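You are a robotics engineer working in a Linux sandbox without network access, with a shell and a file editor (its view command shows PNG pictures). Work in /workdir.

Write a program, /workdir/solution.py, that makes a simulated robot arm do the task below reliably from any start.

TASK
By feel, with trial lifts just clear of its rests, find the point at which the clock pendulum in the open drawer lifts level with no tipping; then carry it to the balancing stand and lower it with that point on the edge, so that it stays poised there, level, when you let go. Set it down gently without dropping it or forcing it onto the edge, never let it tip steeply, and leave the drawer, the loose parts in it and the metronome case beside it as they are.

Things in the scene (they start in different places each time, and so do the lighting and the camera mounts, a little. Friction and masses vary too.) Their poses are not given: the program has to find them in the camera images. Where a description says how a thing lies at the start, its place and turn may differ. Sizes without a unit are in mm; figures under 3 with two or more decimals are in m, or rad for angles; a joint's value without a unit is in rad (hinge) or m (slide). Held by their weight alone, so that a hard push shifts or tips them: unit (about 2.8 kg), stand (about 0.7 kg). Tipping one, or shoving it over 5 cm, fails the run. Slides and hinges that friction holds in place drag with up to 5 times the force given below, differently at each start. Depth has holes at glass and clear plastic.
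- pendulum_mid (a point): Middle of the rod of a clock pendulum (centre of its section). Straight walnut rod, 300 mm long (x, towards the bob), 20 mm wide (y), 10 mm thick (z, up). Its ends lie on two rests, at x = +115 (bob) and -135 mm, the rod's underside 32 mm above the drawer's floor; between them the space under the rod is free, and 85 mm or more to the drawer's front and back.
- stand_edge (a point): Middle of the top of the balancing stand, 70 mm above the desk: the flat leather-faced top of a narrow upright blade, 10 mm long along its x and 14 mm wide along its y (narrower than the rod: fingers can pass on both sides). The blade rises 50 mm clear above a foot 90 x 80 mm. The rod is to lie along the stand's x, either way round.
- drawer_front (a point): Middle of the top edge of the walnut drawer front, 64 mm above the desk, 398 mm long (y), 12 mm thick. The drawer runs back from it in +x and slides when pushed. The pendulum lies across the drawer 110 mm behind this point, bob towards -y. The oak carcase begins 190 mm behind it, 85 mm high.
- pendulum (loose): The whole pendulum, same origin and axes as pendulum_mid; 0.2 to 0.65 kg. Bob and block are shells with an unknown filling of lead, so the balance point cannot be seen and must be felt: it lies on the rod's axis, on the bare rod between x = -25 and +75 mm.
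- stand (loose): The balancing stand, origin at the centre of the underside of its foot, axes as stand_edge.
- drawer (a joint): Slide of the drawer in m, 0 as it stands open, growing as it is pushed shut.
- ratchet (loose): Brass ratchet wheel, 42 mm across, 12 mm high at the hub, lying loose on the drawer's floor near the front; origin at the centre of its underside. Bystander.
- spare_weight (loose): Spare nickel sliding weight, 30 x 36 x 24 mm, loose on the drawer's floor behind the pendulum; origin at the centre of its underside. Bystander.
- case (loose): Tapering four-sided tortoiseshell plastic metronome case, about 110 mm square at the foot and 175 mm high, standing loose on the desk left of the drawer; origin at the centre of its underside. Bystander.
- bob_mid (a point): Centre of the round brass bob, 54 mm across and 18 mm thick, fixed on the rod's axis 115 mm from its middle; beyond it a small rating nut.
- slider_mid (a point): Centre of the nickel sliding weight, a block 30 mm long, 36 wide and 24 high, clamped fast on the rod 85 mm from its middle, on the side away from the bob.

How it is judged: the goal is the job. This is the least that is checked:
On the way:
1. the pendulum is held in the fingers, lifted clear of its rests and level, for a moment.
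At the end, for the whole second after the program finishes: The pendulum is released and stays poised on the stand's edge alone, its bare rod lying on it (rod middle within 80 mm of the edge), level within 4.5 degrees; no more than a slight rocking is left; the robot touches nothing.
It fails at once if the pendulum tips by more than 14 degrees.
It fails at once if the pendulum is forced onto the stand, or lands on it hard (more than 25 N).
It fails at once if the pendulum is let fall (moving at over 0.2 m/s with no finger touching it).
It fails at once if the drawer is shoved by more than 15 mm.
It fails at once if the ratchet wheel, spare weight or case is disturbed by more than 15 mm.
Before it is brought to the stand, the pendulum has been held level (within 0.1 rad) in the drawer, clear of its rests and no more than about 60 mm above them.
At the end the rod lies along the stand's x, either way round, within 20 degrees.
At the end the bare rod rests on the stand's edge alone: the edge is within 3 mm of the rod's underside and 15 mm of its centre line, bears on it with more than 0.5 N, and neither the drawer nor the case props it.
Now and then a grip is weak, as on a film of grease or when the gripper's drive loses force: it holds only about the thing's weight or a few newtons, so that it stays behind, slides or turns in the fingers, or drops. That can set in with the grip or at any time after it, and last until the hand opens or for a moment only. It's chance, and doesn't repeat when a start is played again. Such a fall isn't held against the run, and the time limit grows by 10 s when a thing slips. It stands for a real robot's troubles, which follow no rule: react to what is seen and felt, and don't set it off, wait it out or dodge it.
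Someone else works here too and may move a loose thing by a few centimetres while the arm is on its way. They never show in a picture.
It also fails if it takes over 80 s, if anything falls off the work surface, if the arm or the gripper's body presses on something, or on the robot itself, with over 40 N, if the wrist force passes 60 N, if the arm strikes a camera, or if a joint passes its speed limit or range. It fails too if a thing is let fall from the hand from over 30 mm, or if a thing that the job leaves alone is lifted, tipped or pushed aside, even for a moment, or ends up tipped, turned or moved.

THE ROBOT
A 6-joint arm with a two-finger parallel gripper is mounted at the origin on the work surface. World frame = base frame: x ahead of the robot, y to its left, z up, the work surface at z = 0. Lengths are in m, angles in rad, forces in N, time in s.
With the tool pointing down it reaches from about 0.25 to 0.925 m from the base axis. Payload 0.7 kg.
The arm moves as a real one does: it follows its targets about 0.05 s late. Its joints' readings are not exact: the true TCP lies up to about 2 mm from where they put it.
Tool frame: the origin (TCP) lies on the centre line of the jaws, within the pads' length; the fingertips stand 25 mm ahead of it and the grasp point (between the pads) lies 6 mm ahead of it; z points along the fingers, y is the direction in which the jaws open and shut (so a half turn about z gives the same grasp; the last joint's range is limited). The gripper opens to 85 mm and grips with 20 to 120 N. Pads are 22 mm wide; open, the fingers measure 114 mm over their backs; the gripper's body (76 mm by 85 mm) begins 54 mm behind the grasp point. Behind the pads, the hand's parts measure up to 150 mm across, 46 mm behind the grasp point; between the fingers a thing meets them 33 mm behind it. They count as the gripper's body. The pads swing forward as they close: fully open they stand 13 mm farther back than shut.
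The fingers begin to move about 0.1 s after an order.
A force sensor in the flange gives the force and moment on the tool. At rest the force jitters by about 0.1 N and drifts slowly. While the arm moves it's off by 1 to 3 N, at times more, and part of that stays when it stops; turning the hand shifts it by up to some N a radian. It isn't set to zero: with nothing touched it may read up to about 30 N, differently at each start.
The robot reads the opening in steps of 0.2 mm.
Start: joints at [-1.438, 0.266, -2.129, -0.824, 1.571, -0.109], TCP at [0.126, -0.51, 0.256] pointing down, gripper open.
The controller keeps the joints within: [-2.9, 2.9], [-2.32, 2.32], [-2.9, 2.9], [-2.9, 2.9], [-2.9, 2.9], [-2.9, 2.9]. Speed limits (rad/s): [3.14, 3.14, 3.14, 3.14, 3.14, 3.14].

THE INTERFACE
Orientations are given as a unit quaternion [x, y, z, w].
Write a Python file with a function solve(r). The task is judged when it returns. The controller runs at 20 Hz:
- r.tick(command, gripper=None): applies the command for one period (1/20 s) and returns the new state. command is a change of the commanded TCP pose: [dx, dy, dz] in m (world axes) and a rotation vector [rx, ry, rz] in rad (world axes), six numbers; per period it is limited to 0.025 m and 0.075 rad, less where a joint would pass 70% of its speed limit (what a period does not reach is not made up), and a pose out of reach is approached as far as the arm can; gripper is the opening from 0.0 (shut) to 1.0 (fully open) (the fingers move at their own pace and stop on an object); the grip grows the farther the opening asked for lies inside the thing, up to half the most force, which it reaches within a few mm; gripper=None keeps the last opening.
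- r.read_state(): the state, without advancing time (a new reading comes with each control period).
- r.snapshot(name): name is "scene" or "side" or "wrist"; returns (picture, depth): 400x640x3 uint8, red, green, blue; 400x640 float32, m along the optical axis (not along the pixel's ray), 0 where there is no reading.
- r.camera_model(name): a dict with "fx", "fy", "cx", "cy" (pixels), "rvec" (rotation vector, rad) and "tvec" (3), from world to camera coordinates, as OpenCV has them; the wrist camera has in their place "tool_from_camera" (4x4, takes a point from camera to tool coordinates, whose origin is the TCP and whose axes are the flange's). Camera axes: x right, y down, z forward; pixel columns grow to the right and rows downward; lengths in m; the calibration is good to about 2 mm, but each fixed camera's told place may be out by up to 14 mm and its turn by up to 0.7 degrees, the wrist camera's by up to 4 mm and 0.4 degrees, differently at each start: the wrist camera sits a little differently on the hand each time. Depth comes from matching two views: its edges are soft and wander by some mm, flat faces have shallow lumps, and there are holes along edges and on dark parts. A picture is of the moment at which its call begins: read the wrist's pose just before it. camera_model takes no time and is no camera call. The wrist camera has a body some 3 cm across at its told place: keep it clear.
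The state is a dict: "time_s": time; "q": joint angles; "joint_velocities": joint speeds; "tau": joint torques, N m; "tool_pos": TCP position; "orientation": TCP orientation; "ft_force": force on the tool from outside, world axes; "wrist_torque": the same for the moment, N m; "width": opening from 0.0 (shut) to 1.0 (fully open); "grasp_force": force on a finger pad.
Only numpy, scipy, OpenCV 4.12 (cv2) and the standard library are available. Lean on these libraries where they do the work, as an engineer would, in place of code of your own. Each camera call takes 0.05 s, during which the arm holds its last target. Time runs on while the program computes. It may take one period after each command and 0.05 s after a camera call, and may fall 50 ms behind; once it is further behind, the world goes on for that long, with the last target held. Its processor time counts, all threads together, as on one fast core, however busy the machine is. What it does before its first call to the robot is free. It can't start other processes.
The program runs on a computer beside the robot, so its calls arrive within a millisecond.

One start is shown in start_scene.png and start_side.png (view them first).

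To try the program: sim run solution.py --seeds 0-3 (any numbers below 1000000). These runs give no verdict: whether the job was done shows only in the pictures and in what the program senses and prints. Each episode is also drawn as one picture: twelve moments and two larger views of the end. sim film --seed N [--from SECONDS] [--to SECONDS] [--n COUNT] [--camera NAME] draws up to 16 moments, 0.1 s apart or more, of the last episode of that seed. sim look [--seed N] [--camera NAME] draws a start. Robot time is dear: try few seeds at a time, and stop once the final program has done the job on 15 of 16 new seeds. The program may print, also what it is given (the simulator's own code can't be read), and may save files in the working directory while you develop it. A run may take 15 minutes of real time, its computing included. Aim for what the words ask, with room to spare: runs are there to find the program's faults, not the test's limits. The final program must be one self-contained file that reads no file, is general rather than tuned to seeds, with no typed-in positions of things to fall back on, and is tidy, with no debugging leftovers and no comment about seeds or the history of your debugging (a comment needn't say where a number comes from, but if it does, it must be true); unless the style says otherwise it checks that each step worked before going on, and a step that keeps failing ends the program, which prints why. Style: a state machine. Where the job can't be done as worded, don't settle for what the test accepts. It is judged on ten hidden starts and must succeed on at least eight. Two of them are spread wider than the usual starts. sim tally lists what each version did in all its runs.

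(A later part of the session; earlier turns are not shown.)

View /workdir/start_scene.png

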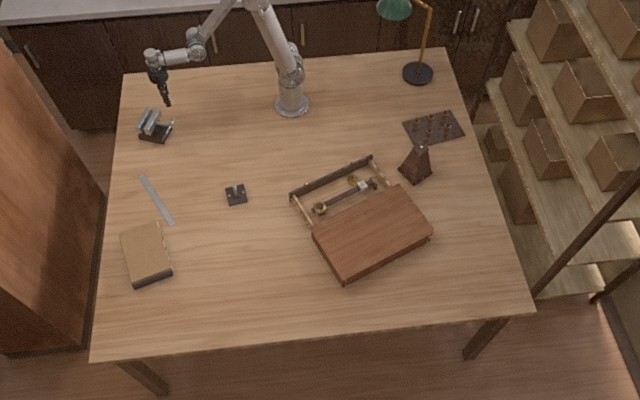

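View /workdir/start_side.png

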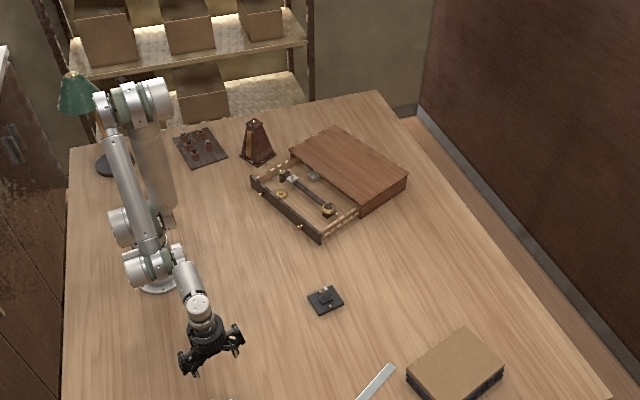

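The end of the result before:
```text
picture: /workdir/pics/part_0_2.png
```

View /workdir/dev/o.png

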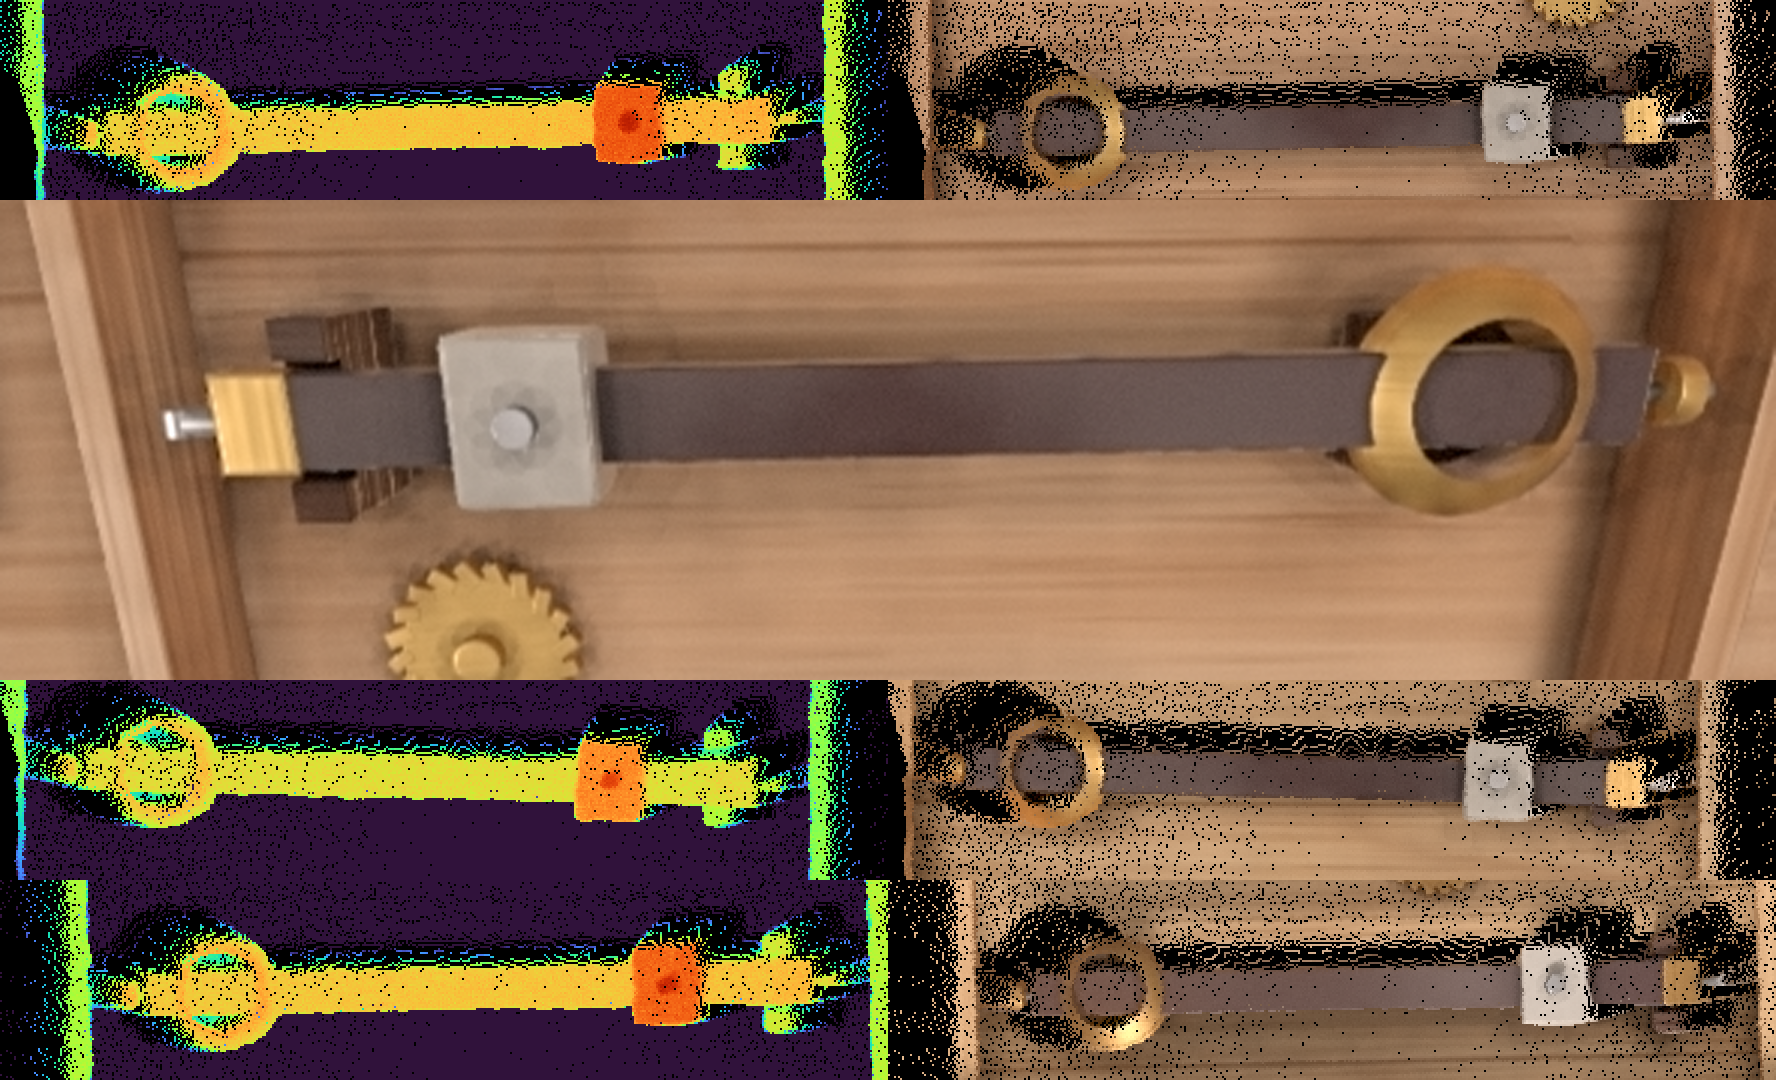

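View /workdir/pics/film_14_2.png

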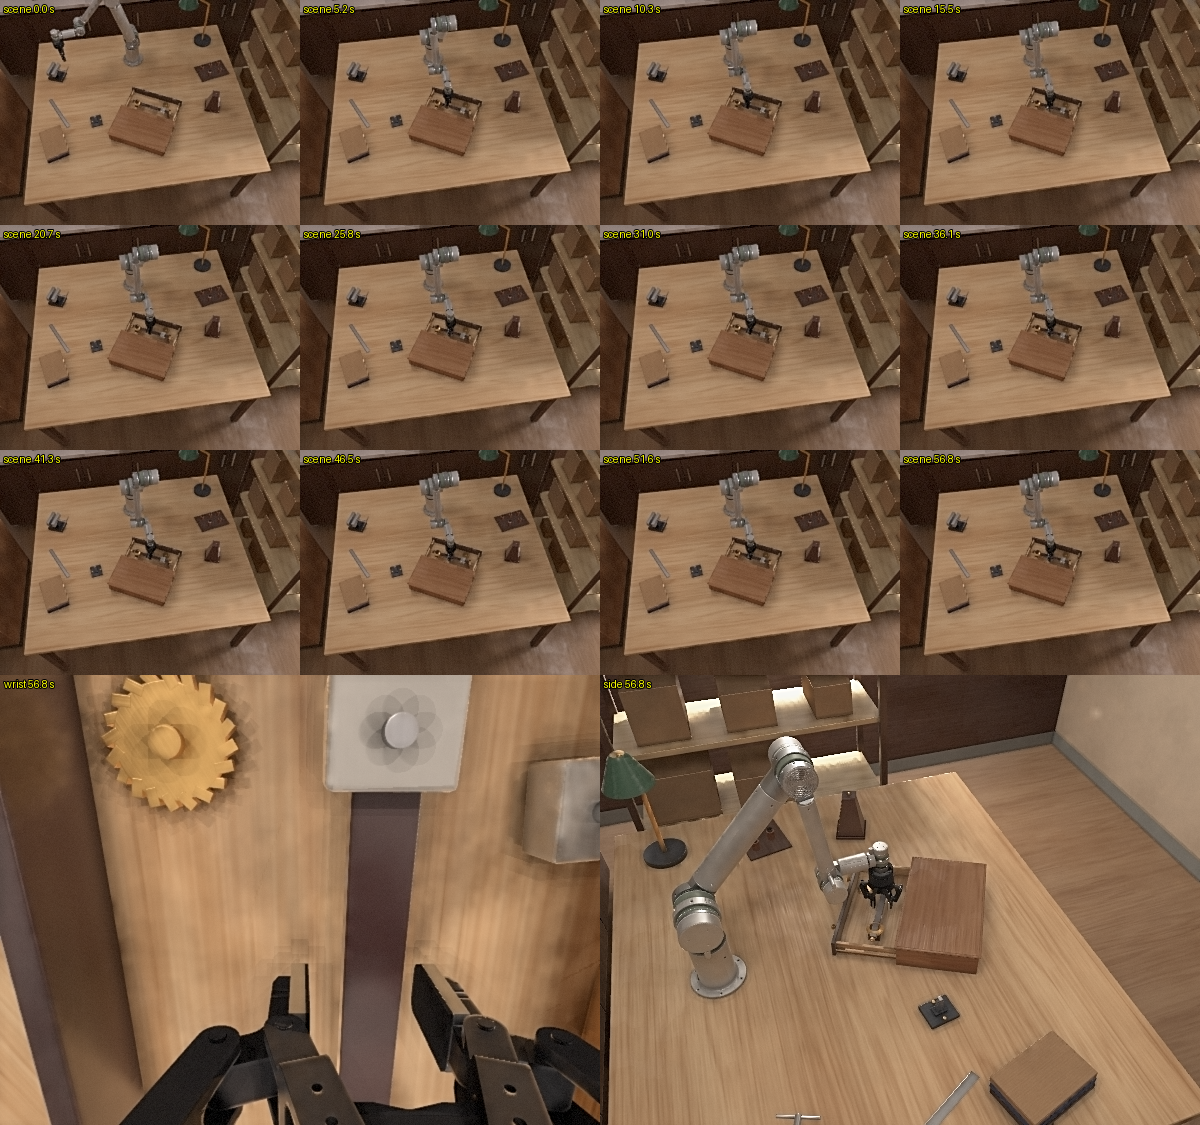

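```bash
cd /workdir; cat > solution.py <<'E'
"""Find a clock pendulum's balance point by feel and leave it poised on the balancing stand.

The fixed cameras give rough places, the wrist camera exact ones. The moment felt in a trial
lift tells how far the balance point is from the grip; the grip is moved until it is on it.
The job is a state machine (class Job): each state checks its result and names the next one.

A pose is [x, y, z, yaw, pitch]: the TCP, and the heading and rise of the tool's x axis.
The rod is always held with the tool's x axis towards the sliding weight. A "spot" is a place
along the rod, measured from its middle towards the bob.
"""
from collections import Counter, namedtuple

import cv2
import numpy as np
from scipy import ndimage, stats
from scipy.spatial import cKDTree
from scipy.spatial.transform import Rotation

DT = 0.05
UP = np.array([0.0, 0.0, 1.0, 0.0, 0.0])

# The things (m).
ROD_HALF_THICK = 0.005
SLIDER_SPOT, SLIDER_RISE = -0.085, 0.007
BOB_SPOT = 0.115
BARE_ROD = (-0.064, 0.083)
GRIP_SPOTS = (-0.027, 0.073)
EDGE_HEIGHT, FOOT_HEIGHT, FOOT_HALF = 0.070, 0.012, (0.045, 0.040)
CARCASE_HEIGHT, CARCASE_TO_ROD = 0.085, 0.080

# The hand (m; openings as a share of the full one).
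TIP_DEPTH, GRASP_DEPTH, SENSOR_TO_TCP = 0.025, 0.006, 0.150
SHUT, SNUG, LOOSE, STRADDLE, WIDE = 0.0, 0.19, 0.28, 0.45, 1.0
FIRM_GRIP = 45.0
WRIST_RANGE = 2.78

# The plan (m, rad).
TRIAL_LIFT = 0.011
CARRY_HEIGHT = 0.122
VIEW_HEIGHT = 0.24
EDGE_IN_VIEW = np.array([0.035, 0.040, 0.0])  # ahead of and left of the TCP: clear of the rod
BALANCED = 0.0035
TIPPING = 0.025
MAX_VISITS = 8

Stand = namedtuple("Stand", "edge yaw")
Pendulum = namedtuple("Pendulum", "mid axis")
RodInHand = namedtuple("RodInHand", "side depth pitch")


class GiveUp(Exception):
    """The job cannot go on; the message says why."""


# ---------------------------------------------------------------- geometry

def orientation(yaw, pitch):
    return Rotation.from_euler("ZYX", [yaw, -pitch, np.pi])


def turn(yaw):
    return Rotation.from_euler("z", yaw)


def heading(vector):
    return np.arctan2(vector[1], vector[0])


def wrap(angle, period=2 * np.pi):
    return (angle + period / 2) % period - period / 2


def rod_frame(axis):
    """Columns: along the rod, level across it, up from it."""
    across = np.cross([0.0, 0.0, 1.0], axis)
    across /= np.linalg.norm(across)
    return np.column_stack([axis, across, np.cross(axis, across)])


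def binned(x, y, width, reduce, least=8):
    """Centres of the well-filled bins of x, and y reduced over each."""
    index = np.floor(x / width).astype(int)
    bins, counts = np.unique(index, return_counts=True)
    bins = bins[counts >= least]
    return (bins + 0.5) * width, np.array([reduce(y[index == b]) for b in bins])


def robust_line(x, y):
    slope, offset = stats.theilslopes(y, x, method="joint")[:2]
    return slope, offset


def middle(values):
    return np.percentile(values, [2, 98]).mean()


def disc(radius):
    return cv2.getStructuringElement(cv2.MORPH_ELLIPSE, (2 * radius + 1, 2 * radius + 1))


class HeightMap:
    """The highest point in each cell of a square grid; NaN where nothing was seen."""

    def __init__(self, points, centre, half, cell):
        self.cell, self.origin = cell, np.asarray(centre[:2]) - half
        size = round(2 * half / cell)
        index = np.floor((points[:, :2] - self.origin) / cell).astype(int)
        inside = ((index >= 0) & (index < size)).all(axis=1)
        top = np.full(size * size, -1.0)
        np.maximum.at(top, index[inside] @ [size, 1], points[inside, 2])
        self.z = np.where(top > -1.0, top, np.nan).reshape(size, size)

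    def points(self, mask):
        return np.column_stack([(np.argwhere(mask) + 0.5) * self.cell + self.origin, self.z[mask]])

    def patches(self, mask, least):
        """The cells of each connected patch of the mask, as points, largest patch first."""
        labels, _ = ndimage.label(mask, np.ones((3, 3)))
        sizes = np.bincount(labels.ravel())[1:]
        return [self.points(labels == i + 1) for i in np.argsort(-sizes) if sizes[i] >= least]


# ---------------------------------------------------------------- the fixed cameras

def back_project(depth, model, stride=1):
    rows, cols = np.mgrid[:depth.shape[0]:stride, :depth.shape[1]:stride]
    z = depth[::stride, ::stride]
    return np.dstack([(cols - model["cx"]) / model["fx"] * z, (rows - model["cy"]) / model["fy"] * z, z])


def desk_cloud(depth, model):
    """World points per pixel, their heights taken from the desk's fitted plane (NaN in holes)."""
    cloud = (back_project(depth, model) - model["tvec"]) @ Rotation.from_rotvec(model["rvec"]).as_matrix()
    cloud[depth <= 0] = np.nan
    sample = cloud[::3, ::3].reshape(-1, 3)
    sample = sample[(np.hypot(sample[:, 0], sample[:, 1]) < 1.0) & (np.abs(sample[:, 2]) < 0.06)]
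    basis = np.column_stack([sample[:, :2], np.ones(len(sample))])
    on_desk = np.ones(len(sample), bool)
    for tolerance in (0.02, 0.012, 0.008, 0.008):
        plane = np.linalg.lstsq(basis[on_desk], sample[on_desk, 2], rcond=None)[0]
        on_desk = np.abs(basis @ plane - sample[:, 2]) < tolerance
    cloud[..., 2] -= cloud[..., :2] @ plane[:2] + plane[2]
    return cloud


def guess_pendulum(cloud):
    """Rough (xy, tool yaw) of the pendulum, from the carcase's top and the drawer before it."""
    points = cloud[np.isfinite(cloud[..., 2])]
    grid = HeightMap(points, (0.0, 0.0), 1.3, 0.005)
    top = (np.abs(grid.z - CARCASE_HEIGHT) < 0.012).astype(np.uint8)
    top = cv2.morphologyEx(cv2.morphologyEx(top, cv2.MORPH_CLOSE, disc(2)), cv2.MORPH_OPEN, disc(3))
    patches = grid.patches(top > 0, least=2000)
    if not patches:
        return []
    centre, (first, second), degrees = cv2.minAreaRect(patches[0][:, :2].astype(np.float32))
    yaw = np.radians(degrees) + (np.pi / 2 if first > second else 0.0)
    low = points[(points[:, 2] > 0.02) & (points[:, 2] < 0.07), :2]
    sides = []
    for back in (yaw, yaw + np.pi):
        mid = centre - (min(first, second) / 2 + CARCASE_TO_ROD) * np.array([np.cos(back), np.sin(back)])
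        sides.append((np.sum(np.linalg.norm(low - mid, axis=1) < 0.07), mid, back + np.pi / 2))
    return [max(sides, key=lambda side: side[0])[1:]]


def guess_stand(picture, cloud, model, count=2):
    """Rough xy of the likeliest stands: dark, slightly raised patches of the foot's size."""
    cell, reach = 0.005, 0.95
    x, y = np.mgrid[-reach:reach:cell, -reach:reach:cell]
    seen = np.dstack([x, y, np.full_like(x, FOOT_HEIGHT)])
    seen = seen @ Rotation.from_rotvec(model["rvec"]).as_matrix().T + model["tvec"]
    cols = (seen[..., 0] / seen[..., 2] * model["fx"] + model["cx"]).astype(np.float32)
    rows = (seen[..., 1] / seen[..., 2] * model["fy"] + model["cy"]).astype(np.float32)
    red, height = (cv2.remap(layer.astype(np.float32), cols, rows, cv2.INTER_NEAREST, borderValue=np.nan)
                   for layer in (picture[..., 0], cloud[..., 2]))
    desk = np.abs(height) < 0.008
    dark = np.clip(1.0 - red / np.median(red[desk]), 0.0, 0.7) / 0.7
    core, ring = np.pad(disc(7), 8).astype(np.float32), (disc(15) - np.pad(disc(12), 3)).astype(np.float32)

    def mean(layer, kernel):
        known = cv2.filter2D(np.isfinite(layer).astype(np.float32), -1, kernel)
        return cv2.filter2D(np.nan_to_num(layer.astype(np.float32)), -1, kernel) / np.maximum(known, 1.0)

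    raised = np.clip(height / FOOT_HEIGHT, -1.0, 1.0)
    score = 2 * (mean(dark, core) - mean(dark, ring)) + mean(raised, core) - mean(raised, ring)
    possible = ((mean((height > -0.008) & (height < 0.04), core) > 0.5) & (mean(desk, ring) > 0.4)
                & (np.hypot(x, y) > 0.25) & (np.hypot(x, y) < 0.9))
    score[~possible] = 0.0
    peaks = np.argwhere((score == ndimage.maximum_filter(score, 25)) & (score > 0.6))
    peaks = sorted(peaks, key=lambda p: -score[tuple(p)])[:count]
    return [(score[tuple(p)], p * cell - reach) for p in peaks]


# ---------------------------------------------------------------- the wrist camera

def find_stand(points, near):
    """The stand within 0.15 m of a place: a small flat top over a flat foot. None if unseen."""
    grid = HeightMap(points, near, 0.2, 0.002)
    cells = grid.points(np.isfinite(grid.z))
    for patch in grid.patches(np.abs(grid.z - EDGE_HEIGHT) < 0.007, least=8):
        centre = patch.mean(axis=0)
        if np.ptp(patch[:, :2], axis=0).max() > 0.028 or np.linalg.norm(centre[:2] - near[:2]) > 0.15:
            continue
        blade = points[np.abs(points - centre).max(axis=1) < 0.015]
        top = np.percentile(blade[:, 2], 80)
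        edge = blade[np.abs(blade[:, 2] - top) < 0.0015].mean(axis=0)
        around = cells - (edge - [0.0, 0.0, EDGE_HEIGHT])
        distance = np.hypot(around[:, 0], around[:, 1])
        on_foot = np.abs(around[:, 2] - FOOT_HEIGHT) < 0.005
        rim = (distance > 0.026) & (distance < 0.037)
        if rim.sum() < 100 or on_foot[rim].mean() < 0.7:
            continue
        outline = (distance > 0.037) & (distance < 0.065)
        x, y, vote = around[outline, 0], around[outline, 1], np.where(on_foot[outline], 1.0, -1.0)
        yaws = np.radians(np.arange(-90.0, 90.0, 0.5))
        cos, sin = np.cos(yaws)[:, None], np.sin(yaws)[:, None]
        inside = (np.abs(x * cos + y * sin) < FOOT_HALF[0]) & (np.abs(y * cos - x * sin) < FOOT_HALF[1])
        return Stand(edge, yaws[np.argmax(ndimage.gaussian_filter1d(inside @ vote, 3, mode="wrap"))])
    return None


def fit_rod(points, centre, axis, span):
    """Centre and direction of the rod's top face, refined over a span of a rough line."""
    for _ in range(2):
        frame = rod_frame(axis)
        u, v, w = ((points - centre) @ frame).T
        along = (u > span[0]) & (u < span[1]) & (np.abs(v) < 0.016)
        strip = along & (np.abs(v) < 0.005) & (np.abs(w) < 0.012)
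        steps, heights = binned(u[strip], w[strip], 0.008, np.median)
        if len(steps) < 5:
            return None
        rise, height = robust_line(steps, heights)
        face = along & (np.abs(w - rise * u - height) < 0.002)
        steps, middles = binned(u[face], v[face], 0.008, middle)
        if len(steps) < 5:
            return None
        skew, side = robust_line(steps, middles)
        centre, axis = centre + frame @ [0.0, side, height], frame @ [1.0, skew, rise]
        axis /= np.linalg.norm(axis)
    return centre, axis


def match_weights(points, centre, axis):
    """How well a sliding weight and a bob fit on a rod: (score, middle of its top, way to the bob)."""
    local = (points - centre) @ rod_frame(axis)
    grid = HeightMap(local[np.abs(local[:, 1]) < 0.03], (0.0, 0.0), 0.3, 0.002)
    u = (np.arange(len(grid.z)) + 0.5) * grid.cell + grid.origin[0]
    off_axis = np.abs(u)
    rod = (np.abs(grid.z[:, off_axis < 0.006]) < 0.003).mean(axis=1)
    raised = (grid.z[:, off_axis < 0.014] > 0.004) & (grid.z[:, off_axis < 0.014] < SLIDER_RISE + 0.006)
    raised = raised.mean(axis=1)
    wide = (np.abs(grid.z[:, (off_axis > 0.014) & (off_axis < 0.024)]) < 0.007).mean(axis=1)
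    fits = []
    for sign in (1.0, -1.0):
        spots = sign * (u[None, :] - u[:, None])

        def over(profile, start, stop):
            return ((spots > start) & (spots < stop)) @ profile * grid.cell / (stop - start)

        score = (over(raised, SLIDER_SPOT - 0.015, SLIDER_SPOT + 0.015) + over(rod - wide, *BARE_ROD)
                 + over(wide, BOB_SPOT - 0.02, BOB_SPOT + 0.02))
        best = np.argmax(score)
        slider = raised * (np.abs(spots[best] - SLIDER_SPOT) < 0.025)
        if slider.sum() > 5:
            mid = np.average(u, weights=slider) - sign * SLIDER_SPOT
            fits.append((score[best], centre + mid * axis, sign * axis))
    return fits


def find_pendulum(points, near):
    """The pendulum, however it lies: a ridge of the rod's width with both weights on it."""
    grid = HeightMap(points, near, 0.3, 0.002)
    z = np.nan_to_num(grid.z, nan=0.0).astype(np.float32)
    z = cv2.morphologyEx(z, cv2.MORPH_CLOSE, disc(1))
    ridge = cv2.morphologyEx(z, cv2.MORPH_OPEN, disc(3)) - cv2.morphologyEx(z, cv2.MORPH_OPEN, disc(7))
    fits = []
    for patch in grid.patches((ridge > 0.006) & np.isfinite(grid.z), least=200)[:4]:
        line = cv2.fitLine(patch.astype(np.float32), cv2.DIST_L1, 0, 1e-4, 1e-4).ravel().astype(float)
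        if abs(line[2]) > 0.7:
            continue
        close = points[np.abs((points - line[3:]) @ rod_frame(line[:3])[:, 1]) < 0.045]
        rod = fit_rod(close, line[3:], line[:3], np.percentile((patch - line[3:]) @ line[:3], [10, 90]))
        if rod:
            fits += [fit + (close,) for fit in match_weights(close, *rod)]
    if not fits:
        return None
    score, top, axis, close = max(fits, key=lambda fit: fit[0])
    rod = fit_rod(close, top, axis, (-0.145, BARE_ROD[1])) if score > 1.5 else None
    if rod is None:
        return None
    top, axis = rod
    return Pendulum(top - ROD_HALF_THICK * rod_frame(axis)[:, 2], axis)


def find_rod_in_hand(points, spot):
    """Where the rod's axis crosses the jaws and how it rises, in the tool frame. None if absent."""
    x, y, z = points[(np.abs(points[:, 1]) < 0.019) & (np.abs(points[:, 2]) < 0.035)].T
    bare = (spot - x > BARE_ROD[0]) & (spot - x < BARE_ROD[1]) & (x > -0.03)
    strip = bare & (np.abs(y) < 0.004)
    steps, depths = binned(x[strip], z[strip], 0.005, np.median)
    if len(steps) < 6:
        return None
    slope, top = robust_line(steps, depths)
    face = bare & (x > 0.016) & (np.abs(z - slope * x - top) < 0.002)
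    if face.sum() < 100 or not 0.014 < np.ptp(np.percentile(y[face], [2, 98])) < 0.025:
        return None
    return RodInHand(middle(y[face]), top + ROD_HALF_THICK, -np.arctan(slope))


# ---------------------------------------------------------------- the robot

class Arm:
    """Smooth moves, wrist pictures and force readings."""

    def __init__(self, robot):
        self.robot = robot
        self.state = robot.read_state()
        self.target = np.array([*self.state["tool_pos"], heading(self.rotation.apply([1, 0, 0])), 0.0])
        self.wrist_zero = self.state["q"][5] + self.target[3] - heading(self.target)
        self.camera = robot.camera_model("wrist")
        self.camera_shift = np.zeros(3)

    @property
    def rotation(self):
        return Rotation.from_quat(self.state["orientation"])

    @property
    def pose(self):
        ahead = self.rotation.apply([1, 0, 0])
        yaw = self.target[3] + wrap(heading(ahead) - self.target[3])
        return np.array([*self.state["tool_pos"], yaw, np.arcsin(ahead[2])])

    @property
    def holding(self):
        return 0.17 < self.state["width"] < 0.27 and self.state["grasp_force"] > 1.0

    def reachable_yaw(self, place, yaw):
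        """The same heading, wound to where the last joint can take it; None if it cannot."""
        centred = self.wrist_zero + heading(place)
        offset = wrap(yaw - centred)
        return centred + offset if abs(offset) < WRIST_RANGE else None

    def step(self, target, opening=None):
        spin = orientation(*target[3:]) * orientation(*self.target[3:]).inv()
        self.state = self.robot.tick(np.append(target[:3] - self.target[:3], spin.as_rotvec()), opening)
        self.target = np.array(target)

    def wait(self, seconds, opening=None):
        for _ in range(round(seconds / DT)):
            self.step(self.target, opening)

    def glide(self, goal, speed=0.35, accel=0.8, spin=1.3, opening=None, stop=None):
        """Move with a smooth start and end. False if stop() cut it short."""
        start = self.target
        way = goal - start
        length, angle = np.linalg.norm(way[:3]), np.linalg.norm(way[3:])
        seconds = max(np.pi / 2 * max(length / speed, angle / spin),
                      np.pi * np.sqrt(max(length, 0.15 * angle) / (2 * accel)), 0.2)
        for phase in np.linspace(0.0, np.pi, int(np.ceil(seconds / DT)) + 1)[1:]:
            self.step(start + way * (1 - np.cos(phase)) / 2, opening)
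            if stop and stop():
                return False
        return True

    def travel(self, goal, opening=None):
        """A move through free air that makes up for anything the controller cut short."""
        for _ in range(3):
            self.glide(goal, opening=opening)
            self.wait(0.25)
            miss = self.pose - goal
            if np.linalg.norm(miss[:3]) < 0.004 and np.abs(miss[3:]).max() < 0.02:
                return
            self.target = self.pose
        raise GiveUp(f"the arm cannot reach {goal.round(3)}")

    def creep_down(self, floor, speed, stop):
        """Go down steadily. True if stop() came before the floor."""
        while self.target[2] > floor:
            self.step(self.target - UP * speed * DT)
            if stop():
                return True
        return False

    def pushed(self, newtons):
        """A test for the force having changed by so much from now."""
        before = self.state["ft_force"]
        return lambda: np.linalg.norm(self.state["ft_force"] - before) > newtons

    def feel(self, seconds):
        """Mean force and moment at rest, in the tool frame."""
        readings = []
        for _ in range(round(seconds / DT)):
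            self.step(self.target)
            readings.append(self.rotation.inv().apply([self.state["ft_force"], self.state["wrist_torque"]]))
        return np.mean(readings, axis=0)

    def look_close(self, stride=2):
        """Wrist depth as points in the tool frame, without the smeared pixels along edges."""
        self.state = self.robot.read_state()
        depth = self.robot.snapshot("wrist")[1]
        square = np.ones((3, 3), np.uint8)
        jump = cv2.dilate(depth, square) - cv2.erode(np.where(depth > 0, depth, np.float32(9)), square)
        sound = (depth > 0) & (jump < 0.025 * depth)
        points = back_project(depth, self.camera, stride)[sound[::stride, ::stride]]
        mount = np.asarray(self.camera["tool_from_camera"])
        return points @ mount[:3, :3].T + mount[:3, 3] + self.camera_shift

    def look(self):
        """World points of what lies beyond the fingertips."""
        points = self.look_close(stride=1)
        return self.rotation.apply(points[points[:, 2] > TIP_DEPTH + 0.008]) + self.state["tool_pos"]


class Scale:
    """Weighs what the hand holds and finds its centre of mass along the tool's x axis.

    The sensor's error acts like a force at one point fixed in the hand. That point is fitted to
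    the empty-handed readings; moments taken about it hardly drift when the arm moves.
    """

    def __init__(self):
        self.empty = []

    def add_empty(self, reading, seconds):
        self.empty.append((reading, seconds))

    def error_point(self):
        rows = [np.cross(np.eye(3), force).T * np.sqrt(seconds) for (force, _), seconds in self.empty]
        moments = [moment * np.sqrt(seconds) for (_, moment), seconds in self.empty]
        return np.linalg.lstsq(np.vstack(rows + [0.05 * np.eye(3)]),
                               np.concatenate(moments + [np.zeros(3)]), rcond=None)[0]

    def weigh(self, loaded, down, depth):
        """(weight, x of the centre of mass), against the latest empty reading."""
        force, moment = loaded - self.empty[-1][0]
        weight = force @ down
        gravity = weight * down
        moment = moment - np.cross(self.error_point(), force - gravity)
        return weight, ((SENSOR_TO_TCP + depth) * gravity[0] - moment[1]) / gravity[2]


# ---------------------------------------------------------------- the job

class Job:
    """The state machine. Each state is a method that returns the next one, or None when done."""

    def __init__(self, robot):
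        self.arm, self.scale = Arm(robot), Scale()
        self.stand_guesses, self.pendulum_guesses = [], []
        self.stand = self.pendulum = None
        self.obstacles = self.surroundings = None  # points around the stand, around the pendulum
        self.spot = np.mean(GRIP_SPOTS)  # where the rod is, or is to be, gripped
        self.balance = self.spot  # the best knowledge of the balance point
        self.weight = None
        self.pick_pose = self.rod_at_pick = self.rod = None
        self.setback = "none"

    def run(self):
        state, visits = self.survey, Counter()
        try:
            while state:
                visits[state] += 1
                if visits[state] > MAX_VISITS:
                    raise GiveUp(f"{state.__name__} keeps failing (last setback: {self.setback})")
                state = state()
        except GiveUp as reason:
            self.say(f"giving up: {reason}")

    def say(self, text):
        print(f"{self.arm.state['time_s']:5.1f} s  {text}")

    def retry(self, setback, state):
        self.setback = setback
        self.say(setback)
        return state

    # ---- helpers

    def note_empty_hand(self, seconds):
        self.scale.add_empty(self.arm.feel(seconds), seconds)

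    def see_rod(self):
        return find_rod_in_hand(self.arm.look_close(), self.spot)

    def slipped(self, rod, sink, tilt):
        return (rod is None or abs(rod.depth - self.rod_at_pick.depth) > sink
                or abs(rod.pitch - self.rod_at_pick.pitch) > tilt)

    def weak_grip(self):
        return self.arm.state["grasp_force"] < FIRM_GRIP

    def weighing_time(self):
        """A light pendulum gives a small moment, so its readings are averaged for longer."""
        return float(np.clip(8.0 / self.weight, 1.5, 3.5)) if self.weight else 1.0

    def edge_view(self, yaw, pitch=0.0):
        """The pose that has the stand's edge at EDGE_IN_VIEW."""
        place = self.stand.edge - turn(yaw).apply(EDGE_IN_VIEW)
        return np.array([place[0], place[1], CARRY_HEIGHT, yaw, pitch])

    def view_above(self, place, yaw, height):
        """The pose from which a thing along the tool's x axis lies in the middle of the picture."""
        tcp = place[:2] + turn(yaw).apply([0.015, -0.012, 0.0])[:2]
        return np.array([*tcp, height, yaw, 0.0])

    def grip_depth(self, spot):
        """How far ahead of the TCP the rod must lie for the fingertips to clear what is beside it."""
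        u, v, w = self.surroundings.T
        beside = np.sort(w[(np.abs(u - spot) < 0.015) & (np.abs(v) > 0.014) & (np.abs(v) < 0.037)])
        return max(GRASP_DEPTH, TIP_DEPTH + 0.004 + beside[-10]) if len(beside) >= 10 else GRASP_DEPTH

    def free_spot(self, wanted):
        """The spot nearest the wanted one where the fingers can get round the rod."""
        wanted = np.clip(wanted, *GRIP_SPOTS)
        for spot in sorted([wanted, *np.arange(-0.05, GRIP_SPOTS[1], 0.004)], key=lambda s: abs(s - wanted)):
            if self.grip_depth(spot) < TIP_DEPTH - 0.002:
                return spot
        raise GiveUp("there is no room for the fingers beside the rod")

    def placing_yaw(self):
        """Tool yaw along the stand's x: the nearest way round, turned a little only to keep clear."""
        spots = np.arange(-0.165, 0.166, 0.005)
        half_widths = np.select([np.abs(spots - BOB_SPOT) < 0.025, np.abs(spots - SLIDER_SPOT) < 0.02,
                                 np.abs(spots - self.spot) < 0.015], [0.027, 0.018, 0.035], 0.010)
        tree = cKDTree(self.obstacles)
        options = []
        for way in (0.0, np.pi):
            for skew in np.radians([0, 3, -3, 6, -6, 9, -9, 12, -12]):
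                yaw = self.arm.reachable_yaw(self.stand.edge, self.stand.yaw + way + skew)
                if yaw is not None:
                    line = self.stand.edge[:2] + np.outer(self.balance - spots, [np.cos(yaw), np.sin(yaw)])
                    room = np.min(tree.query(line, distance_upper_bound=0.1)[0] - half_widths)
                    cost = 0.02 * abs(skew) + 0.001 * abs(yaw - self.arm.target[3]) - min(room, 0.012)
                    options.append((cost, room, yaw))
        _, room, yaw = min(options)
        if room < 0.002:
            raise GiveUp("the pendulum does not fit on the stand without touching something")
        return yaw

    def dropped(self):
        """Clear the hand away from a fallen pendulum and go looking for it."""
        arm = self.arm
        pose = arm.pose
        arm.glide(arm.target + UP * 0.04)
        mid = pose[:2] + self.spot * np.array([np.cos(pose[3]), np.sin(pose[3])])
        self.pendulum_guesses = [(mid, pose[3])]
        return self.retry("the pendulum fell out of the fingers", self.locate_pendulum)

    # ---- states: finding things

    def survey(self):
        for name in ("side", "scene"):
            picture, depth = self.arm.robot.snapshot(name)
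            model = self.arm.robot.camera_model(name)
            cloud = desk_cloud(depth, model)
            self.pendulum_guesses += guess_pendulum(cloud)
            self.stand_guesses += guess_stand(picture, cloud, model)
        self.stand_guesses.sort(key=lambda guess: -guess[0])
        if not (self.pendulum_guesses and self.stand_guesses):
            return self.retry("the fixed cameras do not show the drawer and the stand", self.survey)
        self.note_empty_hand(0.3)
        return self.locate_stand

    def locate_stand(self):
        if not self.stand_guesses:
            raise GiveUp("the stand is at none of the likely places")
        place = self.stand_guesses.pop(0)[1]
        self.arm.travel(self.view_above(place, heading(place) - 0.95, VIEW_HEIGHT + 0.02))
        points = self.arm.look()
        self.stand = find_stand(points, place)
        if self.stand is None:
            return self.retry("no stand in the wrist picture", self.locate_stand)
        tall = (points[:, 2] > 0.055) & (np.linalg.norm((points - self.stand.edge)[:, :2], axis=1) > 0.025)
        self.obstacles = points[tall, :2][::5]
        return self.calibrate_camera

    def calibrate_camera(self):
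        """See the edge from three sides: a misplaced camera makes it circle round its true place."""
        arm = self.arm
        way = np.sign(arm.wrist_zero + heading(self.stand.edge) - arm.target[3])
        rows, sightings = [], []
        for yaw in arm.target[3] + way * np.array([0.0, 0.5, 1.0]) * np.pi:
            arm.travel(self.edge_view(yaw))
            self.note_empty_hand(0.15)
            stand = find_stand(arm.look(), self.stand.edge)
            if stand is None:
                self.stand_guesses.insert(0, (0.0, self.stand.edge[:2]))
                return self.retry("lost sight of the stand", self.locate_stand)
            self.stand = stand
            rows.append(np.hstack([np.eye(2), -arm.rotation.as_matrix()[:2, :2]]))
            sightings.append(stand.edge[:2])
        rows, sightings = np.vstack(rows), np.concatenate(sightings)
        fit = np.linalg.lstsq(rows, sightings, rcond=None)[0]
        if np.abs(rows @ fit - sightings).max() > 0.0015:
            return self.retry("the sightings of the stand disagree", self.calibrate_camera)
        arm.camera_shift += [*fit[2:], self.stand.edge[2] - EDGE_HEIGHT]
        self.stand = Stand(np.array([*fit[:2], EDGE_HEIGHT]), self.stand.yaw)
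        self.say(f"stand at {fit[:2].round(3)}, wrist camera corrected by {(arm.camera_shift * 1e3).round(1)} mm")
        return self.locate_pendulum

    def locate_pendulum(self):
        arm = self.arm
        for place, yaw in self.pendulum_guesses:
            for height, swing in ((VIEW_HEIGHT, 0.0), (VIEW_HEIGHT + 0.08, 0.0), (VIEW_HEIGHT, -np.pi / 2)):
                view_yaw = arm.reachable_yaw(place, yaw + swing)
                if view_yaw is None:
                    continue
                arm.travel(self.view_above(place, view_yaw, height), WIDE)
                points = arm.look()
                self.pendulum = find_pendulum(points, place)
                if self.pendulum:
                    mid, axis = self.pendulum
                    local = (points - mid) @ rod_frame(axis)
                    self.surroundings = local[(np.abs(local[:, 0]) < 0.1) & (np.abs(local[:, 1]) < 0.04)]
                    self.pendulum_guesses = [(mid[:2], heading(-axis))]
                    self.say(f"pendulum at {mid.round(3)}, sloping {np.degrees(np.arcsin(axis[2])):.1f} deg")
                    return self.straddle
        raise GiveUp("the pendulum is not to be seen")

    # ---- states: trial lifts

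    def straddle(self):
        """Bring the open fingers down round the rod at the supposed balance point."""
        arm, (mid, axis) = self.arm, self.pendulum
        self.spot = self.free_spot(self.balance)
        depth = self.grip_depth(self.spot)
        place = mid + self.spot * axis + depth * rod_frame(axis)[:, 2]
        yaw = arm.reachable_yaw(place, heading(-axis))
        if yaw is None:
            raise GiveUp("the wrist cannot turn to the rod")
        goal = np.array([*place, yaw, -np.arcsin(axis[2])])
        hover = goal + UP * 0.03
        arm.glide(hover, opening=STRADDLE)
        arm.wait(0.1)
        if not arm.glide(goal - UP * 0.002, speed=0.06, stop=arm.pushed(7.0)):
            arm.glide(hover)
            return self.retry("the fingers met something on the way down", self.locate_pendulum)
        arm.wait(0.15)
        rod = self.see_rod()
        if rod is None or abs(rod.depth - depth) > 0.01 or abs(rod.pitch) > 0.06:
            arm.glide(hover)
            return self.retry("the rod is not between the fingers", self.locate_pendulum)
        # The last move before the empty reading is upward, like the lift, so that both err alike.
        goal[:2] = (arm.pose[:3] + arm.rotation.apply([0.0, rod.side, 0.0]))[:2]
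        arm.glide(goal, speed=0.01)
        arm.wait(0.15)
        self.note_empty_hand(self.weighing_time())
        return self.grip

    def grip(self):
        arm = self.arm
        arm.wait(0.15, LOOSE)
        arm.wait(0.4, SHUT)
        self.pick_pose = arm.target
        self.rod_at_pick = self.see_rod()
        if not arm.holding or self.rod_at_pick is None:
            arm.wait(0.4, STRADDLE)
            arm.glide(arm.target + UP * 0.04)
            return self.retry("the fingers did not close on the rod", self.locate_pendulum)
        self.spot = (arm.pose[:3] - self.pendulum.mid) @ self.pendulum.axis
        return self.trial_lift

    def trial_lift(self):
        arm = self.arm
        arm.glide(self.pick_pose + UP * TRIAL_LIFT, speed=0.02)
        arm.wait(0.25)
        seconds = self.weighing_time()
        loaded = arm.feel(seconds)
        self.rod = self.see_rod()
        if self.rod is None or not arm.holding:
            return self.retry("the rod slid out of the fingers", self.put_back)
        weight, offset = self.scale.weigh(loaded, arm.rotation.inv().apply([0, 0, -1]), self.rod.depth)
        tilt = self.rod.pitch - self.rod_at_pick.pitch
        if self.slipped(self.rod, sink=0.0025, tilt=0.015) or weight < 1.0:
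            if self.weight is None and abs(tilt) > 0.015:
                self.balance = self.spot + np.sign(tilt) * 0.02
            return self.retry(f"the rod slipped in the fingers, turning {np.degrees(tilt):.1f} deg", self.put_back)
        self.weight, self.balance = weight, self.spot - offset
        self.say(f"trial at {self.spot * 1e3:.1f} mm: {weight:.1f} N, balance point at {self.balance * 1e3:.1f} mm")
        if self.weak_grip():
            return self.retry("the grip is weak", self.put_back)
        if abs(self.free_spot(self.balance) - self.spot) > BALANCED or seconds < 0.6 * self.weighing_time():
            return self.put_back
        return self.lift_out

    def put_back(self):
        """Lower the pendulum until it bears on what it lay on, and ease the fingers off it."""
        arm = self.arm
        if arm.target[2] > self.pick_pose[2] + 0.03:
            arm.glide(self.pick_pose + UP * 0.028, speed=0.08, accel=0.3, stop=arm.pushed(6.0))
        empty = arm.rotation.apply(self.scale.empty[-1][0][0])[2]
        arm.creep_down(self.pick_pose[2] - 0.001, 0.012, lambda: arm.state["ft_force"][2] > empty + 3.0)
        arm.wait(0.1)
        for opening in np.linspace(SNUG, LOOSE, 10):
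            arm.step(arm.target, opening)
        arm.wait(0.25, STRADDLE)
        rod = self.see_rod()
        shift = arm.pose[2] - self.pick_pose[2]
        undisturbed = rod is not None and not self.slipped(rod._replace(depth=rod.depth - shift), 0.002, 0.015)
        arm.glide(self.pick_pose + UP * 0.03)
        return self.straddle if undisturbed else self.locate_pendulum

    # ---- states: to the stand

    def lift_out(self):
        arm = self.arm
        goal = self.pick_pose.copy()
        goal[2] = max(CARRY_HEIGHT + self.rod.depth - GRASP_DEPTH, goal[2] + 0.04)
        goal[4] = -self.rod.pitch
        firm = arm.glide(goal, speed=0.1, accel=0.25, spin=0.25, stop=self.weak_grip)
        arm.wait(0.1)
        rod = self.see_rod()
        if not arm.holding:
            return self.dropped()
        if not firm or self.slipped(rod, sink=0.004, tilt=0.03):
            return self.retry("the grip gave way in the lift", self.put_back)
        return self.carry

    def carry(self):
        arm = self.arm
        goal = self.edge_view(self.placing_yaw(), -self.rod.pitch)
        goal[2] += max(0.0, self.rod.depth - GRASP_DEPTH)
        snagged = arm.pushed(14.0)
        arrived = arm.glide(goal, speed=0.3, accel=0.5, spin=1.0, stop=lambda: snagged() or not arm.holding)
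        arm.wait(0.3)
        if not arm.holding:
            return self.dropped()
        rod = self.see_rod()
        if rod is None:
            return self.retry("the rod has slid too far in the fingers", self.carry_back)
        turned = abs(rod.pitch - self.rod.pitch)
        self.rod = rod
        if not arrived or turned > 0.03:
            arm.glide(np.array([*arm.target[:4], -rod.pitch]) + UP * 0.01, spin=0.25)
            return self.retry("the rod turned in the fingers or caught on something", self.carry)
        return self.sight_edge

    def carry_back(self):
        arm = self.arm
        above = self.pick_pose.copy()
        above[2] = arm.target[2] + 0.02
        arm.glide(arm.target + UP * 0.02, accel=0.25)
        arm.glide(above, speed=0.3, accel=0.5, spin=1.0, stop=lambda: not arm.holding)
        return self.put_back if arm.holding else self.dropped()

    def sight_edge(self):
        """Find the edge again, from where the camera was calibrated: the stand may have been moved."""
        stand = find_stand(self.arm.look(), self.stand.edge)
        if stand is None:
            self.arm.glide(self.arm.target + UP * 0.08, speed=0.1, accel=0.25)
            self.arm.wait(0.25)
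            self.stand = find_stand(self.arm.look(), self.stand.edge) or self.stand
            return self.retry("the stand's edge is out of sight", self.carry)
        moved = np.linalg.norm((stand.edge - self.stand.edge)[:2])
        turned = abs(wrap(stand.yaw - self.stand.yaw, np.pi))
        if moved > 0.006 or turned > 0.08:
            self.stand = stand
            return self.retry(f"the stand has moved by {moved * 1e3:.0f} mm", self.carry)
        self.stand = Stand(stand.edge, self.stand.yaw)
        return self.lower

    def lower(self):
        """Set the rod down level, its balance point over the middle of the edge."""
        arm = self.arm
        yaw, pitch = arm.target[3], -self.rod.pitch
        balance = turn(yaw).apply([self.spot - self.balance, 0.0, 0.0])
        balance += orientation(yaw, pitch).apply([0.0, 0.0, self.rod.depth])
        goal = np.array([*(self.stand.edge + [0.0, 0.0, ROD_HALF_THICK] - balance), yaw, pitch])
        above = np.array([*goal[:2], arm.target[2], yaw, pitch])

        def lost():
            return not arm.holding

        blocked = arm.pushed(6.0)
        clear = (arm.glide(above, speed=0.1, accel=0.3, stop=lost)
                 and arm.glide(goal + UP * 0.020, speed=0.06, accel=0.25, stop=lambda: lost() or blocked()))
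        if clear:
            arm.wait(0.15)
            hanging = arm.state["ft_force"][2]

            def borne():
                return lost() or arm.state["ft_force"][2] > hanging + 2.2

            clear = arm.glide(goal + UP * 0.004, speed=0.025, accel=0.2, stop=borne)
            if clear:
                arm.wait(0.15)
                hanging = arm.state["ft_force"][2]
                arm.creep_down(goal[2] - 0.005, 0.005, borne)
        arm.wait(0.1)
        if lost():
            return self.dropped()
        rod = self.see_rod()
        if rod is not None:
            self.rod = rod
            underside = arm.pose[2] - rod.depth - ROD_HALF_THICK - self.stand.edge[2]
            if abs(underside) < 0.003 and abs(rod.pitch + pitch) < TIPPING and (not clear or borne()):
                return self.let_go
        arm.glide(above, speed=0.06, accel=0.25)
        return self.retry("the rod did not come to rest on the edge", self.carry)

    def let_go(self):
        """Ease the fingers just off the rod, ready to catch it if it starts to tip."""
        arm = self.arm
        for opening in [*np.linspace(SNUG, LOOSE, 7), *[LOOSE] * 7]:
            arm.step(arm.target, opening)
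            rod = self.see_rod()
            if rod is not None and abs(rod.pitch - self.rod.pitch) > TIPPING:
                return self.catch
        return self.withdraw

    def catch(self):
        arm = self.arm
        arm.wait(0.4, SHUT)
        rod = self.see_rod()
        if rod is None or not arm.holding:
            arm.wait(0.4, STRADDLE)
            return self.dropped()
        self.balance += np.sign(rod.pitch - self.rod.pitch) * 0.0045
        self.rod = rod
        arm.glide(np.array([*arm.target[:2], CARRY_HEIGHT, arm.target[3], -rod.pitch]), speed=0.06, accel=0.25, spin=0.3)
        return self.retry(f"it began to tip; trying {self.balance * 1e3:.1f} mm", self.carry)

    def withdraw(self):
        arm = self.arm
        arm.wait(0.3, STRADDLE)
        arm.glide(arm.target + UP * 0.04, speed=0.08)
        return self.check

    def check(self):
        arm = self.arm
        yaw = arm.target[3]
        mid = self.stand.edge + turn(yaw).apply([self.balance, 0.0, 0.0])
        arm.travel(self.view_above(mid, yaw, VIEW_HEIGHT), WIDE)
        pendulum = find_pendulum(arm.look(), mid)
        if pendulum is None:
            return self.retry("the pendulum is not to be seen on the stand", self.check)
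        slope = np.degrees(np.arcsin(pendulum.axis[2]))
        height = pendulum.mid[2] + self.balance * pendulum.axis[2] - ROD_HALF_THICK
        if abs(slope) > 3.0 or abs(height - self.stand.edge[2]) > 0.005:
            self.pendulum_guesses = [(pendulum.mid[:2], heading(-pendulum.axis))]
            return self.retry("the pendulum did not stay poised", self.locate_pendulum)
        self.say(f"poised on the edge, sloping {slope:.1f} deg")
        return None


def solve(r):
    Job(r).run()
E
cd dev; cat > t0.py <<'E'
import sys,time,pickle;sys.path.insert(0,'..')
from solution import *
np.set_printoptions(precision=4,suppress=True,linewidth=200)
for i in range(8):
    d=pickle.load(open(f's{i}.pkl','rb'))
    for n in('side','scene'):
        (im,dp),m=d[n];t=time.process_time();c=desk_cloud(dp,m);print(i,n,guess_pendulum(c),[(round(float(a),2),b) for a,b in guess_stand(im,c,m,4)],round(time.process_time()-t,2))
class Fake:
    def __init__(s,st,shot,m): s.st,s.shot,s.m=st,shot,m
    def read_state(s): return s.st
    def snapshot(s,n): return s.shot
    def camera_model(s,n): return s.m
for i in range(3):
    shots,log,m,mid,an,st=pickle.load(open(f'w{i}.pkl','rb'))
    for tag,s,sh in shots:
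        t=time.process_time();p=Arm(Fake(s,sh,m)).look()
        o=find_stand(p,st) if tag[:2]=='st' else find_pendulum(p,mid)
        print(tag,o,round(time.process_time()-t,2))
shots,log,m,mid,yaw=pickle.load(open(f'l2.pkl','rb'))
for tag,s,sh in shots[1:]:
    t=time.process_time();print(tag,np.array(find_rod_in_hand(Arm(Fake(s,sh,m)).look_close(),.03)),round(time.process_time()-t,3))
E
OMP_NUM_THREADS=1 OPENBLAS_NUM_THREADS=1 python3 t0.py
```

```text
0 side [(array([0.5302, 0.1926]), np.float64(7.839898039181817))] [(2.39, array([ 0.44, -0.34])), (1.41, array([-0.175,  0.655])), (1.34, array([0.145, 0.71 ])), (1.33, array([0.27, 0.53]))] 0.14
0 scene [(array([0.5259, 0.2068]), np.float64(7.798483221069994))] [(2.09, array([ 0.435, -0.32 ])), (1.44, array([0.265, 0.575])), (1.43, array([0.58, 0.52])), (1.41, array([-0.11,  0.62]))] 0.12
1 side [(array([0.5339, 0.0993]), np.float64(7.380130507801782))] [(2.62, array([ 0.58 , -0.315])), (1.61, array([-0.15,  0.64])), (1.36, array([0.58, 0.53])), (1.31, array([ 0.72, -0.19]))] 0.14
1 scene [(array([0.5149, 0.1063]), np.float64(7.39033394346523))] [(2.41, array([ 0.57, -0.3 ])), (1.74, array([-0.075,  0.625])), (1.66, array([0.34 , 0.025])), (1.61, array([ 0.125, -0.57 ]))] 0.15
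2 side [(array([0.5512, 0.2291]), np.float64(1.8998459583092677))] [(2.52, array([ 0.46 , -0.315])), (1.55, array([0.445, 0.5  ])), (1.54, array([-0.165,  0.615])), (1.38, array([0.5  , 0.045]))] 0.12
2 scene [(array([0.547 , 0.2482]), np.float64(1.904040736631765))] [(2.63, array([ 0.485, -0.28 ])), (1.75, array([0.215, 0.525])), (1.53, array([-0.065,  0.61 ])), (1.45, array([ 0.145, -0.6  ]))] 0.12
3 side [(array([0.6602, 0.1179]), np.float64(7.514689318460099))] [(2.32, array([ 0.545, -0.18 ])), (1.79, array([0.505, 0.44 ])), (1.6, array([-0.135,  0.555])), (1.36, array([ 0.875, -0.16 ]))] 0.14
3 scene [(array([0.6538, 0.1097]), np.float64(7.503253704739299))] [(2.5, array([ 0.555, -0.175])), (1.77, array([0.49, 0.  ])), (1.7, array([0.6  , 0.305])), (1.57, array([0.535, 0.475]))] 0.14
4 side [(array([0.5893, 0.0953]), np.float64(7.701332436084449))] [(2.24, array([ 0.575, -0.175])), (1.61, array([0.235, 0.715])), (1.36, array([0.515, 0.535])), (1.25, array([-0.185,  0.64 ]))] 0.15
4 scene [(array([0.5848, 0.1033]), np.float64(7.66965719755321))] [(1.99, array([ 0.575, -0.17 ])), (1.58, array([ 0.44 , -0.035])), (1.4, array([-0.105,  0.61 ])), (1.38, array([0.5  , 0.305]))] 0.14
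5 side [(array([0.5046, 0.191 ]), np.float64(7.75902995425907))] [(2.35, array([ 0.47, -0.36])), (1.96, array([0.24 , 0.725])), (1.54, array([ 0.795, -0.005])), (1.51, array([-0.175,  0.66 ]))] 0.12
5 scene [(array([0.5061, 0.1653]), np.float64(7.782674297365121))] [(2.51, array([ 0.475, -0.385])), (1.7, array([-0.095,  0.575])), (1.67, array([0.385, 0.335])), (1.62, array([0.15 , 0.675]))] 0.12
6 side [(array([0.5491, 0.1255]), np.float64(1.59710605722725))] [(2.65, array([ 0.52 , -0.345])), (1.47, array([0.49 , 0.465])), (1.38, array([0.265, 0.715])), (1.32, array([0.205, 0.525]))] 0.12
6 scene [(array([0.537, 0.11 ]), np.float64(1.604117286527696))] [(2.51, array([ 0.525, -0.36 ])), (1.66, array([ 0.145, -0.615])), (1.46, array([ 0.43 , -0.045])), (1.37, array([0.5  , 0.495]))] 0.12
7 side [(array([0.5676, 0.1262]), np.float64(7.3814845254790065))] [(2.46, array([ 0.555, -0.395])), (1.67, array([-0.17 ,  0.585])), (1.34, array([0.565, 0.345])), (1.28, array([0.26 , 0.565]))] 0.11
7 scene [(array([0.5586, 0.1255]), np.float64(7.36708254977802))] [(2.11, array([ 0.545, -0.39 ])), (1.7, array([ 0.09 , -0.585])), (1.36, array([-0.105,  0.615])), (1.36, array([0.365, 0.015]))] 0.12
st20 Stand(edge=array([ 0.4561, -0.3364,  0.0713]), yaw=np.float64(0.34033920413889424)) 0.06
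st12 Stand(edge=array([ 0.4561, -0.3372,  0.0713]), yaw=np.float64(0.3490658503988659)) 0.04
p24 Pendulum(mid=array([0.5474, 0.1927, 0.0525]), axis=array([-0.0053, -1.    , -0.0023])) 0.06
p16 Pendulum(mid=array([0.5478, 0.1926, 0.0523]), axis=array([-0.004 , -1.    , -0.0012])) 0.08
x16 Pendulum(mid=array([0.5445, 0.1935, 0.0524]), axis=array([-0.0036, -1.    , -0.0087])) 0.09
st20 Stand(edge=array([ 0.5775, -0.3375,  0.0686]), yaw=np.float64(0.1308996938995747)) 0.04
st12 Stand(edge=array([ 0.5777, -0.3373,  0.0691]), yaw=np.float64(0.14835298641951802)) 0.03
p24 Pendulum(mid=array([0.5303, 0.0838, 0.0494]), axis=array([-0.4774, -0.8787, -0.0047])) 0.06
p16 Pendulum(mid=array([0.5299, 0.0843, 0.0497]), axis=array([-0.4779, -0.8784, -0.003 ])) 0.1
x16 Pendulum(mid=array([0.5264, 0.088 , 0.0498]), axis=array([-0.4784, -0.8781, -0.001 ])) 0.15
st20 Stand(edge=array([ 0.4681, -0.2889,  0.0713]), yaw=np.float64(0.4276056667386107)) 0.06
st12 Stand(edge=array([ 0.4678, -0.2887,  0.071 ]), yaw=np.float64(0.4276056667386107)) 0.05
p24 Pendulum(mid=array([0.5469, 0.241 , 0.0523]), axis=array([ 0.3316, -0.9434, -0.0017])) 0.07
p16 Pendulum(mid=array([0.5467, 0.241 , 0.0521]), axis=array([ 0.3302, -0.9439, -0.0019])) 0.12
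x16 Pendulum(mid=array([0.5463, 0.2447, 0.0521]), axis=array([ 0.3308, -0.9437, -0.0046])) 0.14
g [-0.0022  0.0058 -0.0026] 0.006
up [-0.0022  0.0072  0.0599] 0.006
g [-0.0023  0.006  -0.0009] 0.005
up [-0.0022  0.006   0.0021] 0.006
g [-0.0021  0.0058 -0.0009] 0.005
up [-0.0021  0.0134 -0.0009] 0.005
g [-0.0022  0.0055 -0.0022] 0.006
up [-0.0022  0.0056 -0.0008] 0.006
g [-0.0022  0.0059 -0.0021] 0.006
up [-0.0022  0.006  -0.0016] 0.007
```

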